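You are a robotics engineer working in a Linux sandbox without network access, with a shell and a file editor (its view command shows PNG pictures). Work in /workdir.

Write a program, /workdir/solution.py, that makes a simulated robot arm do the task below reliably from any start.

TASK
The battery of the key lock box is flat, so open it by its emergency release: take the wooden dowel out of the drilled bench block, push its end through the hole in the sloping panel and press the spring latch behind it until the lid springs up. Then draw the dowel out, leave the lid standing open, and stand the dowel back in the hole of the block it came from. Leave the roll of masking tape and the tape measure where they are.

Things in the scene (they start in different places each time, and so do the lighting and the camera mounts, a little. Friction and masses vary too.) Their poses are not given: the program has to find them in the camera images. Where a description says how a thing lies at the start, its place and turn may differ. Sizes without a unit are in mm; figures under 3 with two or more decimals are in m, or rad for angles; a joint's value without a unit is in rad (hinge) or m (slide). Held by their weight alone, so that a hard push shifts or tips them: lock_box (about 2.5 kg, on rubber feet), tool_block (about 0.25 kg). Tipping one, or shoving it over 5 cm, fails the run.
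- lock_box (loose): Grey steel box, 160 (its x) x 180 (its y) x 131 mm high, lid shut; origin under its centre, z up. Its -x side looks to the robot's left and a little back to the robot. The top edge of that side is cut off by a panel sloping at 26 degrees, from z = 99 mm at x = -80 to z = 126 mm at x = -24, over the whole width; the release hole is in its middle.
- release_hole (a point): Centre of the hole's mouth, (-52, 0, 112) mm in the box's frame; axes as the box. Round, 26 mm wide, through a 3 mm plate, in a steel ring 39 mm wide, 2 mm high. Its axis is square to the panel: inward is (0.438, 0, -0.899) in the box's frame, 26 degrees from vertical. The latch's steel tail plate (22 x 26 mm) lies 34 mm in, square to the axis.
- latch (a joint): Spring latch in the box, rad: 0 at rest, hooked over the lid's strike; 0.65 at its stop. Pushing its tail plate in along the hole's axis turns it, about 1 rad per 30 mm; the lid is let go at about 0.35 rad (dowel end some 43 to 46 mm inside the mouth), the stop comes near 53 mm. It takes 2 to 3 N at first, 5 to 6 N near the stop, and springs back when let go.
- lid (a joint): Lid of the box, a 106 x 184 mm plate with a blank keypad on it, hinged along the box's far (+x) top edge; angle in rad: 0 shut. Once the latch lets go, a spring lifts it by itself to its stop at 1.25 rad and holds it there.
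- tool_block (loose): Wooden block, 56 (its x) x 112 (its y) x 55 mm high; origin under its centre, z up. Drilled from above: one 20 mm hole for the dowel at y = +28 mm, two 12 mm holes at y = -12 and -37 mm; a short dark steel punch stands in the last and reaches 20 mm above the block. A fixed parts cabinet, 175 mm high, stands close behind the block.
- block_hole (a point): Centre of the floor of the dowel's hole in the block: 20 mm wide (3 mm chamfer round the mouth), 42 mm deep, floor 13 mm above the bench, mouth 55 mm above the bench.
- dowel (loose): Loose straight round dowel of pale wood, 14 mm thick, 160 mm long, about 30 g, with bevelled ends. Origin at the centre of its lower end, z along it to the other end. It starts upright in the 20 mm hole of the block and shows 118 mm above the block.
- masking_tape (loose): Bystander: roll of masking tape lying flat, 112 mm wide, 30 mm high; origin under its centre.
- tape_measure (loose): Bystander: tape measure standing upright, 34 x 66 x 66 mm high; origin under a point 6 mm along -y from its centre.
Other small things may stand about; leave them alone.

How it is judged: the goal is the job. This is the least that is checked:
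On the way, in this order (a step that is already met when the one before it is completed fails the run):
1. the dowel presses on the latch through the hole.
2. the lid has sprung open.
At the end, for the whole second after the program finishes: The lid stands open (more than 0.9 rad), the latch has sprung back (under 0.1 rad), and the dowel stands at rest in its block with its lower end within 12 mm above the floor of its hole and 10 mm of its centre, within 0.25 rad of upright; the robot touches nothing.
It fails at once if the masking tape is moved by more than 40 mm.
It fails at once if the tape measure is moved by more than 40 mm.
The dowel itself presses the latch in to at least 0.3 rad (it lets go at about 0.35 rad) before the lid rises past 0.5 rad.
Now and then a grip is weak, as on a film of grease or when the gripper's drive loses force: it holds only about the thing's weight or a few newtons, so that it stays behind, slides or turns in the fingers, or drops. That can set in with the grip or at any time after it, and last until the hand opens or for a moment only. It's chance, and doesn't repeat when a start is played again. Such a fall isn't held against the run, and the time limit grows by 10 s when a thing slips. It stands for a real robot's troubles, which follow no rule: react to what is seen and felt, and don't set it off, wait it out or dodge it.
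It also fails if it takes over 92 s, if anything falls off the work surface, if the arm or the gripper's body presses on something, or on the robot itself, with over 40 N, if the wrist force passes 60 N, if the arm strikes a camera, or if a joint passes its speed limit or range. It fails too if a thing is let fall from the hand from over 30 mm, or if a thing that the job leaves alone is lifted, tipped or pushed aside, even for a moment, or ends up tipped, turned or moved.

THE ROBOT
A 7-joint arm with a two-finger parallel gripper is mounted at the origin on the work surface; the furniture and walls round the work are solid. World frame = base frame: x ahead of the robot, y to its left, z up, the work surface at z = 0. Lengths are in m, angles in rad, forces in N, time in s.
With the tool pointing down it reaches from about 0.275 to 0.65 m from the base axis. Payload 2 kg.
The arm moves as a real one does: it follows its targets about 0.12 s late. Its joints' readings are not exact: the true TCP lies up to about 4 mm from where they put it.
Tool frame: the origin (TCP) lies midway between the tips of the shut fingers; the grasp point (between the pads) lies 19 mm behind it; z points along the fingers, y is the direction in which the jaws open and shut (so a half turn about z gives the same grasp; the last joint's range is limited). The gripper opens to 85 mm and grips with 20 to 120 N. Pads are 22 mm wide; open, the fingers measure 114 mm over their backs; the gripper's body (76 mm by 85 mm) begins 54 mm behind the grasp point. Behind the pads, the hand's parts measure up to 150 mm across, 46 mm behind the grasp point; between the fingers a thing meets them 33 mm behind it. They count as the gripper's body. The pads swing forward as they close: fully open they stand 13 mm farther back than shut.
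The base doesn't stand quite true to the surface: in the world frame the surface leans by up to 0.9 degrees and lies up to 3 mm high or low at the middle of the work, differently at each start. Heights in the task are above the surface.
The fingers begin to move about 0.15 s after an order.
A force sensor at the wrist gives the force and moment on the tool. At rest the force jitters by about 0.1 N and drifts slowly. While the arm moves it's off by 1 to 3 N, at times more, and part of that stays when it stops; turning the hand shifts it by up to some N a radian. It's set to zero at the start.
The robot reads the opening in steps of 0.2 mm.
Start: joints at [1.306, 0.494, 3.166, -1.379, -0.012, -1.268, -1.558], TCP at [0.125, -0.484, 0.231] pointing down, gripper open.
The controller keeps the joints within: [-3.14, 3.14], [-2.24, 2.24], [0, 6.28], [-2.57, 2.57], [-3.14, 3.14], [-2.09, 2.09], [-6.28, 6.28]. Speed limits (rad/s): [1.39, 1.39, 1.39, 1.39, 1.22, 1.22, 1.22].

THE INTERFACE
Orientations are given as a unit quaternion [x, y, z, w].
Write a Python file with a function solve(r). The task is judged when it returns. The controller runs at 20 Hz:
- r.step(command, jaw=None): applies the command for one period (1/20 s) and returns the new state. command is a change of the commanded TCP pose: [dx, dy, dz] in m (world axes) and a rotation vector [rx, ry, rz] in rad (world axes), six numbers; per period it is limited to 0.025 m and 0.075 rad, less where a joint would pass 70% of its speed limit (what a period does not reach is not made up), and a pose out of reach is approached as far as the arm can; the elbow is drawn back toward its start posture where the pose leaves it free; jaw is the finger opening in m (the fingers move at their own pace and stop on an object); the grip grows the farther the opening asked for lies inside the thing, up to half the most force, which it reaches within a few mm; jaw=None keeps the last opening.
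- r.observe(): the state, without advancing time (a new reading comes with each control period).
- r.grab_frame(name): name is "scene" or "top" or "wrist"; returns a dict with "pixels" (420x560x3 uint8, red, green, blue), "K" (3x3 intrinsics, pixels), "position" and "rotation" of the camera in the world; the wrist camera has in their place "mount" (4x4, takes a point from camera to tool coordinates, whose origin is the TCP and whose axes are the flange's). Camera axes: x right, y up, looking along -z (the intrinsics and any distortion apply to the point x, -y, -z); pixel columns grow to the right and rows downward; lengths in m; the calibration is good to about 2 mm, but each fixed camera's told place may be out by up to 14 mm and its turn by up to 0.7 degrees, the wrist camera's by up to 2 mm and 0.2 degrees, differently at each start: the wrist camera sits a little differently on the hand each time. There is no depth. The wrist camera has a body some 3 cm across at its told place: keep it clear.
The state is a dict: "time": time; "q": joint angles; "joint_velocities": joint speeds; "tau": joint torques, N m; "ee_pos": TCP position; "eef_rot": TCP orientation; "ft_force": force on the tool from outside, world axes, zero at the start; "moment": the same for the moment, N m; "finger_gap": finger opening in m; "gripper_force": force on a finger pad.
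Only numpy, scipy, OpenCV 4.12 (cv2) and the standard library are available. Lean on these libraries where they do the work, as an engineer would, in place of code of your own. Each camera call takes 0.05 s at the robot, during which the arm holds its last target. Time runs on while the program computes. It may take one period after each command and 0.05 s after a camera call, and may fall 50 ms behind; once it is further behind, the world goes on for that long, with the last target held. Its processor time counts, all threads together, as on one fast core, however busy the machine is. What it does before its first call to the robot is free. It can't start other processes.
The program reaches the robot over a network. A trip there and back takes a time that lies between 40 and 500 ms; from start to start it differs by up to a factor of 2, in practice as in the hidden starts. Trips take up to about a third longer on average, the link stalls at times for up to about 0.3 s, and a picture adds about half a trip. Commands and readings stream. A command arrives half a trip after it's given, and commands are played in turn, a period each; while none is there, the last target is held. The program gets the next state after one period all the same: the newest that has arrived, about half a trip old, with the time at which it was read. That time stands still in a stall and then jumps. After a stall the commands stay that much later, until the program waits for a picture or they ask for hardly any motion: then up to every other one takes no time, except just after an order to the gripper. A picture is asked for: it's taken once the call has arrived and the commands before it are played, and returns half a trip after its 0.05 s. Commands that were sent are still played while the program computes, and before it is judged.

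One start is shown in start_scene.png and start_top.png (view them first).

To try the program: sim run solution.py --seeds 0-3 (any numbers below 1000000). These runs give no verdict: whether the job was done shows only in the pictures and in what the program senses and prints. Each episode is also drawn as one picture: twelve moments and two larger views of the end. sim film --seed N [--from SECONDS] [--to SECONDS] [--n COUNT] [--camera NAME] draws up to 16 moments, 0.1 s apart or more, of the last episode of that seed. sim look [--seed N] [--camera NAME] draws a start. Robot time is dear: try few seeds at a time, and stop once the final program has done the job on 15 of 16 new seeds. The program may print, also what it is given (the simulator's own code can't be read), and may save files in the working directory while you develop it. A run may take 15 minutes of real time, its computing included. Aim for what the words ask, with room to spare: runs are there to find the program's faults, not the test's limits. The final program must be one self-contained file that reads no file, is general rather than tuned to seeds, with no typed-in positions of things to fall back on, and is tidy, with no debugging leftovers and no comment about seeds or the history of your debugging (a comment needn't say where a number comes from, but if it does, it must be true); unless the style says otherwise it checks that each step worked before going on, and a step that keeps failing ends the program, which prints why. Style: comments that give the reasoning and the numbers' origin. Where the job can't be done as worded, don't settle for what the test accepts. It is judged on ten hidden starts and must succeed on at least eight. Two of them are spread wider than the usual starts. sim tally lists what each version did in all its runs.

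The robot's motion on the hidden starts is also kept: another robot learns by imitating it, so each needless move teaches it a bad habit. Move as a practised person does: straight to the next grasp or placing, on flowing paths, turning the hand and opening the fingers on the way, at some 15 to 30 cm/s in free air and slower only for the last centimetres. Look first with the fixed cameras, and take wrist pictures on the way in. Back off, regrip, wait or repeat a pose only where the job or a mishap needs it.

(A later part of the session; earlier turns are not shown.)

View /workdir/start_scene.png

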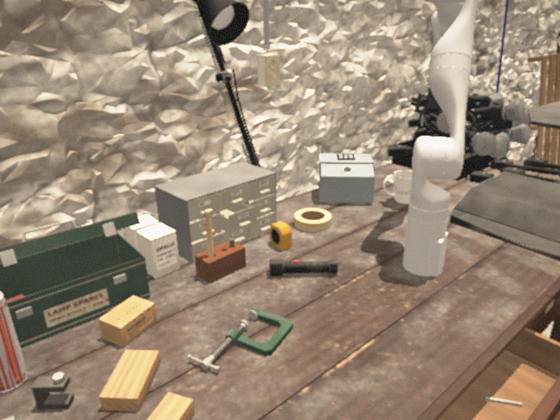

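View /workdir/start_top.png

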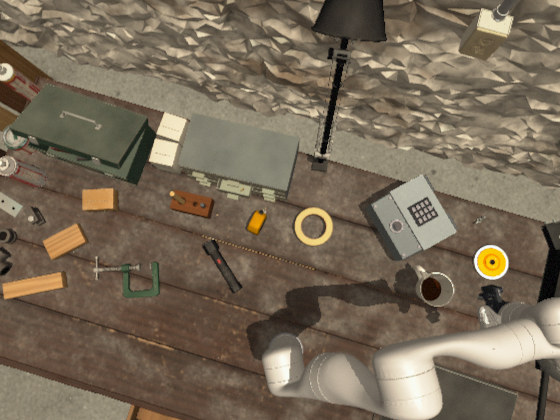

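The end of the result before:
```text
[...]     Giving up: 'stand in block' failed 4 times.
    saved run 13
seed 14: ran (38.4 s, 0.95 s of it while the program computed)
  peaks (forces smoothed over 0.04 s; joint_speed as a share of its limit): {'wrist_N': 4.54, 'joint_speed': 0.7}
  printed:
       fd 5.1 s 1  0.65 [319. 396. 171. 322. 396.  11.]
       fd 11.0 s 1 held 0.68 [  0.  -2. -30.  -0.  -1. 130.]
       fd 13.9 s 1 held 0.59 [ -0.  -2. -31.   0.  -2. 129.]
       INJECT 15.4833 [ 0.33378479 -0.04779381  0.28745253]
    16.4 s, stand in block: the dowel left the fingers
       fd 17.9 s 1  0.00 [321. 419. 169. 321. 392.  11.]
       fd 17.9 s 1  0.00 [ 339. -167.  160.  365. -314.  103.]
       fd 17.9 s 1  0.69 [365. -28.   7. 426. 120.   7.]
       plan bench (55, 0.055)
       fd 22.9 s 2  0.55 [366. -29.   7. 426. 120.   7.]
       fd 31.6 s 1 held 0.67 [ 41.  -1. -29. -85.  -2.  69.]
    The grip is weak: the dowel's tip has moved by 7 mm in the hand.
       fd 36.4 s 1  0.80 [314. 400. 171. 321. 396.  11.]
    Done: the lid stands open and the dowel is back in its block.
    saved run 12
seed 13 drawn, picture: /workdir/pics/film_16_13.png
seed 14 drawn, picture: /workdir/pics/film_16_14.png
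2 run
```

```bash
cd /workdir; python3 show.py 11 0 1 >/dev/null; cp d/a.png d/b.png; python3 show.py 10 0 1 2 3 4 7 8 9 10| head -14; cp d/a.png d/c.png; python3 show.py 13 5 6 7 8 ; python3 plog.py 10 80 290 5
```

View /workdir/d/b.png

View /workdir/d/c.png

View /workdir/d/a.png

```text
0 top 0 0.0 0.33 [ 0.1251 -0.4841  0.2313] [ 0.1251 -0.4841  0.2313]
1 wrist 82 4.51 4.97 [0.3074 0.3743 0.2313] [0.3019 0.392  0.2259]
2 wrist 185 10.18 10.65 [ 0.3352 -0.1848  0.2536] [ 0.3359 -0.1955  0.2468]
3 wrist 230 12.9 13.38 [ 0.3445 -0.2253  0.1965] [ 0.3448 -0.2258  0.1953]
4 wrist 244 14.12 14.6 [ 0.3452 -0.2263  0.194 ] [ 0.3455 -0.2267  0.1929]
5 wrist 258 15.35 15.81 [ 0.3458 -0.2274  0.1912] [ 0.346  -0.2279  0.1902]
6 wrist 272 16.57 17.0 [ 0.3464 -0.2287  0.1886] [ 0.3467 -0.2291  0.1877]
7 wrist 286 17.76 18.23 [ 0.347  -0.2298  0.1861] [ 0.3473 -0.2301  0.185 ]
8 wrist 382 23.08 23.55 [ 0.3452 -0.2209  0.2848] [ 0.346  -0.2227  0.2799]
9 wrist 465 27.91 28.37 [ 0.3484 -0.2728  0.2129] [ 0.3485 -0.2734  0.2041]
10 wrist 1309 70.7 71.17 [ 0.4047 -0.2728  0.2892] [ 0.405  -0.2736  0.284 ]
11 wrist 1339 72.88 73.35 [ 0.3514 -0.2333  0.2915] [ 0.3486 -0.2316  0.2825]
12 wrist 1544 83.67 84.15 [ 0.3396 -0.2282  0.3175] [ 0.3405 -0.2314  0.3105]
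13 wrist 1628 88.58 89.04 [ 0.3573 -0.298   0.3013] [ 0.3575 -0.2988  0.2929]
0 top 0 0.0 0.38 [ 0.1251 -0.4841  0.2313] [ 0.1251 -0.4841  0.2313]
1 wrist 82 4.58 5.16 [0.3904 0.3613 0.2338] [0.3882 0.389  0.2259]
2 wrist 181 10.17 10.83 [ 0.3352 -0.1391  0.2751] [ 0.3365 -0.1841  0.2549]
3 wrist 228 13.25 13.85 [ 0.3547 -0.2114  0.1841] [ 0.3553 -0.2122  0.181 ]
4 wrist 294 17.21 17.78 [0.3593 0.2085 0.2813] [0.3595 0.2082 0.28  ]
5 wrist 372 22.06 22.88 [0.3552 0.0219 0.1444] [0.3547 0.0039 0.0979]
6 wrist 534 31.05 31.73 [0.3736 0.3543 0.2178] [0.3727 0.3808 0.1918]
7 wrist 581 34.06 34.67 [0.3736 0.3792 0.1797] [0.3732 0.3798 0.1947]
8 wrist 626 36.92 37.49 [0.3728 0.3793 0.1775] [0.3729 0.3797 0.1943]
80 4.46 [310.4 364.8 233.4] err [-2.41 28.22 -7.46] F [ 0.25 -1.54 -0.36] M [ 0.02 -0.05 -0.  ] None 60.0 0.0
85 5.23 [302.  391.9 226. ] err [-1.08 -0.38 -4.85] F [ 0.39  0.02 -0.06] M [-0.05 -0.07  0.  ] 0.036 60.0 0.0
90 5.48 [302.2 391.9 225.4] err [ -6.32  -1.9  -33.6 ] F [ 0.59 -0.11 -0.08] M [-0.04 -0.05  0.  ] 0.036 56.5 0.0
95 5.72 [305.6 392.7 212.3] err [ -4.47  -1.56 -56.47] F [-0.63  0.76 -0.78] M [-0.05 -0.09 -0.  ] 0.036 35.9 0.0
100 5.98 [310.3 393.4 177.6] err [ -0.25  -0.27 -41.41] F [-0.48 -0.07  0.11] M [-0.03 -0.16 -0.  ] 0.036 35.9 0.0
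105 6.23 [313.  393.8 145.6] err [ -0.22   0.06 -10.76] F [0.16 0.33 0.82] M [-0.03 -0.15 -0.01] 0.0122 35.9 0.0
110 6.48 [313.9 393.9 135. ] err [-0.21  0.11 -0.14] F [ 0.17 -0.31  0.23] M [-0.04 -0.15 -0.01] 0.0122 35.9 0.0
115 6.73 [314.  394.1 134.8] err [-0.04  0.01  0.08] F [ 0.41 -0.15 -0.05] M [-0.04 -0.15 -0.  ] 0.0122 20.2 0.0
120 6.99 [314.  394.2 134.9] err [-0.68 -0.19  1.65] F [ 0.32 -0.1  -0.17] M [-0.02 -0.16 -0.  ] None 12.9 32.9
125 7.23 [314.  394.1 134.9] err [-8.13 -1.59 21.93] F [ 0.11 -0.16  0.37] M [-0.03 -0.17 -0.01] None 12.9 32.8
130 7.48 [315.9 394.5 142.2] err [-8.91 -5.95 58.18] F [-0.71 -0.39  1.29] M [-0.03 -0.16  0.  ] None 12.9 32.9
135 7.73 [322.  395.5 172.5] err [ 14.29 -45.44  65.63] F [ 1.12 -0.07  1.05] M [-0.04 -0.05 -0.  ] None 12.9 32.9
140 7.98 [324.5 379.1 217.8] err [ 32.41 -91.    36.25] F [ 1.27 -2.19 -0.98] M [ 0.05 -0.03 -0.  ] None 12.9 32.9
145 8.23 [330.1 323.1 246. ] err [  37.98 -100.4    14.04] F [ 0.21  0.31 -0.35] M [ 0.02 -0.06 -0.01] None 12.9 32.9
150 8.48 [335.3 257.1 260.1] err [  40.81 -100.15    1.72] F [1.08 0.03 0.83] M [ 0.08 -0.06  0.  ] None 12.9 32.8
155 8.72 [338.8 192.6 268.9] err [  44.38 -100.73   -8.05] F [ 0.23 -0.9   0.37] M [ 0.13 -0.06 -0.01] None 12.9 32.8
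160 8.98 [340.8 123.1 275.2] err [ 46.01 -96.31 -17.17] F [ 0.03 -0.25  0.9 ] M [ 0.2  -0.06 -0.02] None 12.9 32.8
165 9.23 [341.   55.7 278.7] err [ 48.02 -93.22 -26.27] F [0.41 0.86 0.04] M [ 0.26 -0.06 -0.02] None 12.9 32.8
170 9.48 [339.7 -11.7 279.5] err [ 49.04 -88.94 -36.82] F [ 0.91 -0.98  0.89] M [ 0.31 -0.06 -0.02] None 12.9 32.9
175 9.74 [337.4 -81.3 276.7] err [ 43.3  -74.5  -50.95] F [-0.37 -1.56  0.27] M [ 0.37 -0.06 -0.03] None 12.9 32.9
180 9.97 [ 335.5 -143.2  268.2] err [ 21.36 -34.83 -38.79] F [ 0.9 -0.  -0.4] M [ 0.39 -0.08 -0.03] None 12.9 32.9
185 10.7 [ 336.  -195.5  246.8] err [-0.12 -0.09  0.1 ] F [ 0.32 -0.38  0.04] M [ 0.46 -0.06 -0.03] 0.01 12.9 32.9
190 10.94 [ 336.  -195.4  246.9] err [ 2.3  -2.94 -0.6 ] F [ 0.32 -0.43  0.16] M [ 0.46 -0.06 -0.03] None 12.9 32.9
195 11.2 [ 335.8 -195.9  247.1] err [  4.21  -5.27 -11.47] F [ 0.36 -0.63  0.15] M [ 0.47 -0.05 -0.03] None 12.3 58.4
200 11.45 [ 335.1 -202.3  245.4] err [  0.87  -1.22 -22.56] F [-0.08 -0.32 -0.09] M [ 0.44 -0.06 -0.03] None 12.3 58.4
205 11.7 [ 337.1 -208.9  233.7] err [ -0.15  -0.21 -22.78] F [ 0.73 -0.27  0.5 ] M [ 0.45 -0.05 -0.03] None 12.3 58.4
210 11.94 [ 339.7 -214.7  220.7] err [ -0.16  -0.22 -15.4 ] F [ 0.28 -0.46  0.07] M [ 0.44 -0.05 -0.03] None 12.3 58.4
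215 12.2 [ 341.7 -219.3  210.1] err [-0.22 -0.25 -9.21] F [ 0.3  -0.21  0.25] M [ 0.44 -0.05 -0.03] None 12.3 58.4
220 12.44 [ 342.8 -221.6  204.9] err [-0.14 -0.18 -8.68] F [ 0.47 -0.42  0.04] M [ 0.45 -0.04 -0.03] None 12.3 58.4
225 12.71 [ 343.9 -223.9  199.7] err [-0.1  -0.15 -4.75] F [ 0.29 -0.39  0.54] M [ 0.45 -0.05 -0.03] None 12.3 58.4
230 13.48 [ 344.8 -225.8  195.3] err [-0.07 -0.11  0.05] F [ 0.36 -0.4   0.19] M [ 0.45 -0.05 -0.03] None 12.3 58.4
235 13.73 [ 344.8 -225.9  195.4] err [-0.1  -0.11 -1.77] F [ 0.37 -0.35  0.  ] M [ 0.44 -0.05 -0.03] None 12.3 58.4
240 13.98 [ 345.  -225.9  195. ] err [ 0.08 -0.11 -2.56] F [ 0.32 -0.72 -2.09] M [ 0.58 -0.08 -0.03] None 12.3 58.6
245 14.75 [ 345.5 -226.7  192.9] err [ 0.16 -0.21 -0.37] F [ 0.2  -1.15 -2.71] M [ 0.67 -0.1  -0.03] None 12.3 58.7
250 15.0 [ 345.5 -226.7  192.9] err [ 0.17 -0.24 -2.6 ] F [ 0.09 -1.07 -2.64] M [ 0.66 -0.11 -0.03] None 12.3 58.7
255 15.25 [ 345.6 -227.1  192.1] err [ 0.18 -0.24 -2.36] F [ 0.13 -1.31 -2.83] M [ 0.7  -0.12 -0.03] None 12.3 58.7
260 16.01 [ 346.  -227.9  190.2] err [ 0.2  -0.23 -0.67] F [ 0.09 -1.07 -3.2 ] M [ 0.71 -0.12 -0.03] None 12.3 58.7
265 16.26 [ 346.  -227.9  190.2] err [ 0.21 -0.26 -3.01] F [ 0.13 -1.05 -3.07] M [ 0.72 -0.12 -0.03] None 12.3 58.7
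270 16.51 [ 346.3 -228.4  189. ] err [ 0.25 -0.21 -1.96] F [-0.17 -0.92 -3.46] M [ 0.7  -0.13 -0.03] None 12.3 58.7
275 17.26 [ 346.7 -229.1  187.7] err [ 0.26 -0.1  -1.17] F [ 0.03 -1.03 -3.62] M [ 0.66 -0.14 -0.03] None 12.3 58.7
280 17.51 [ 346.7 -229.1  187.6] err [ 0.27 -0.13 -3.26] F [-0.05 -1.07 -3.56] M [ 0.67 -0.14 -0.02] None 12.3 58.7
285 17.76 [ 347.  -229.8  186.1] err [ 0.3  -0.07 -1.63] F [ 0.32 -0.8  -4.32] M [ 0.68 -0.11 -0.03] None 12.3 58.8
```

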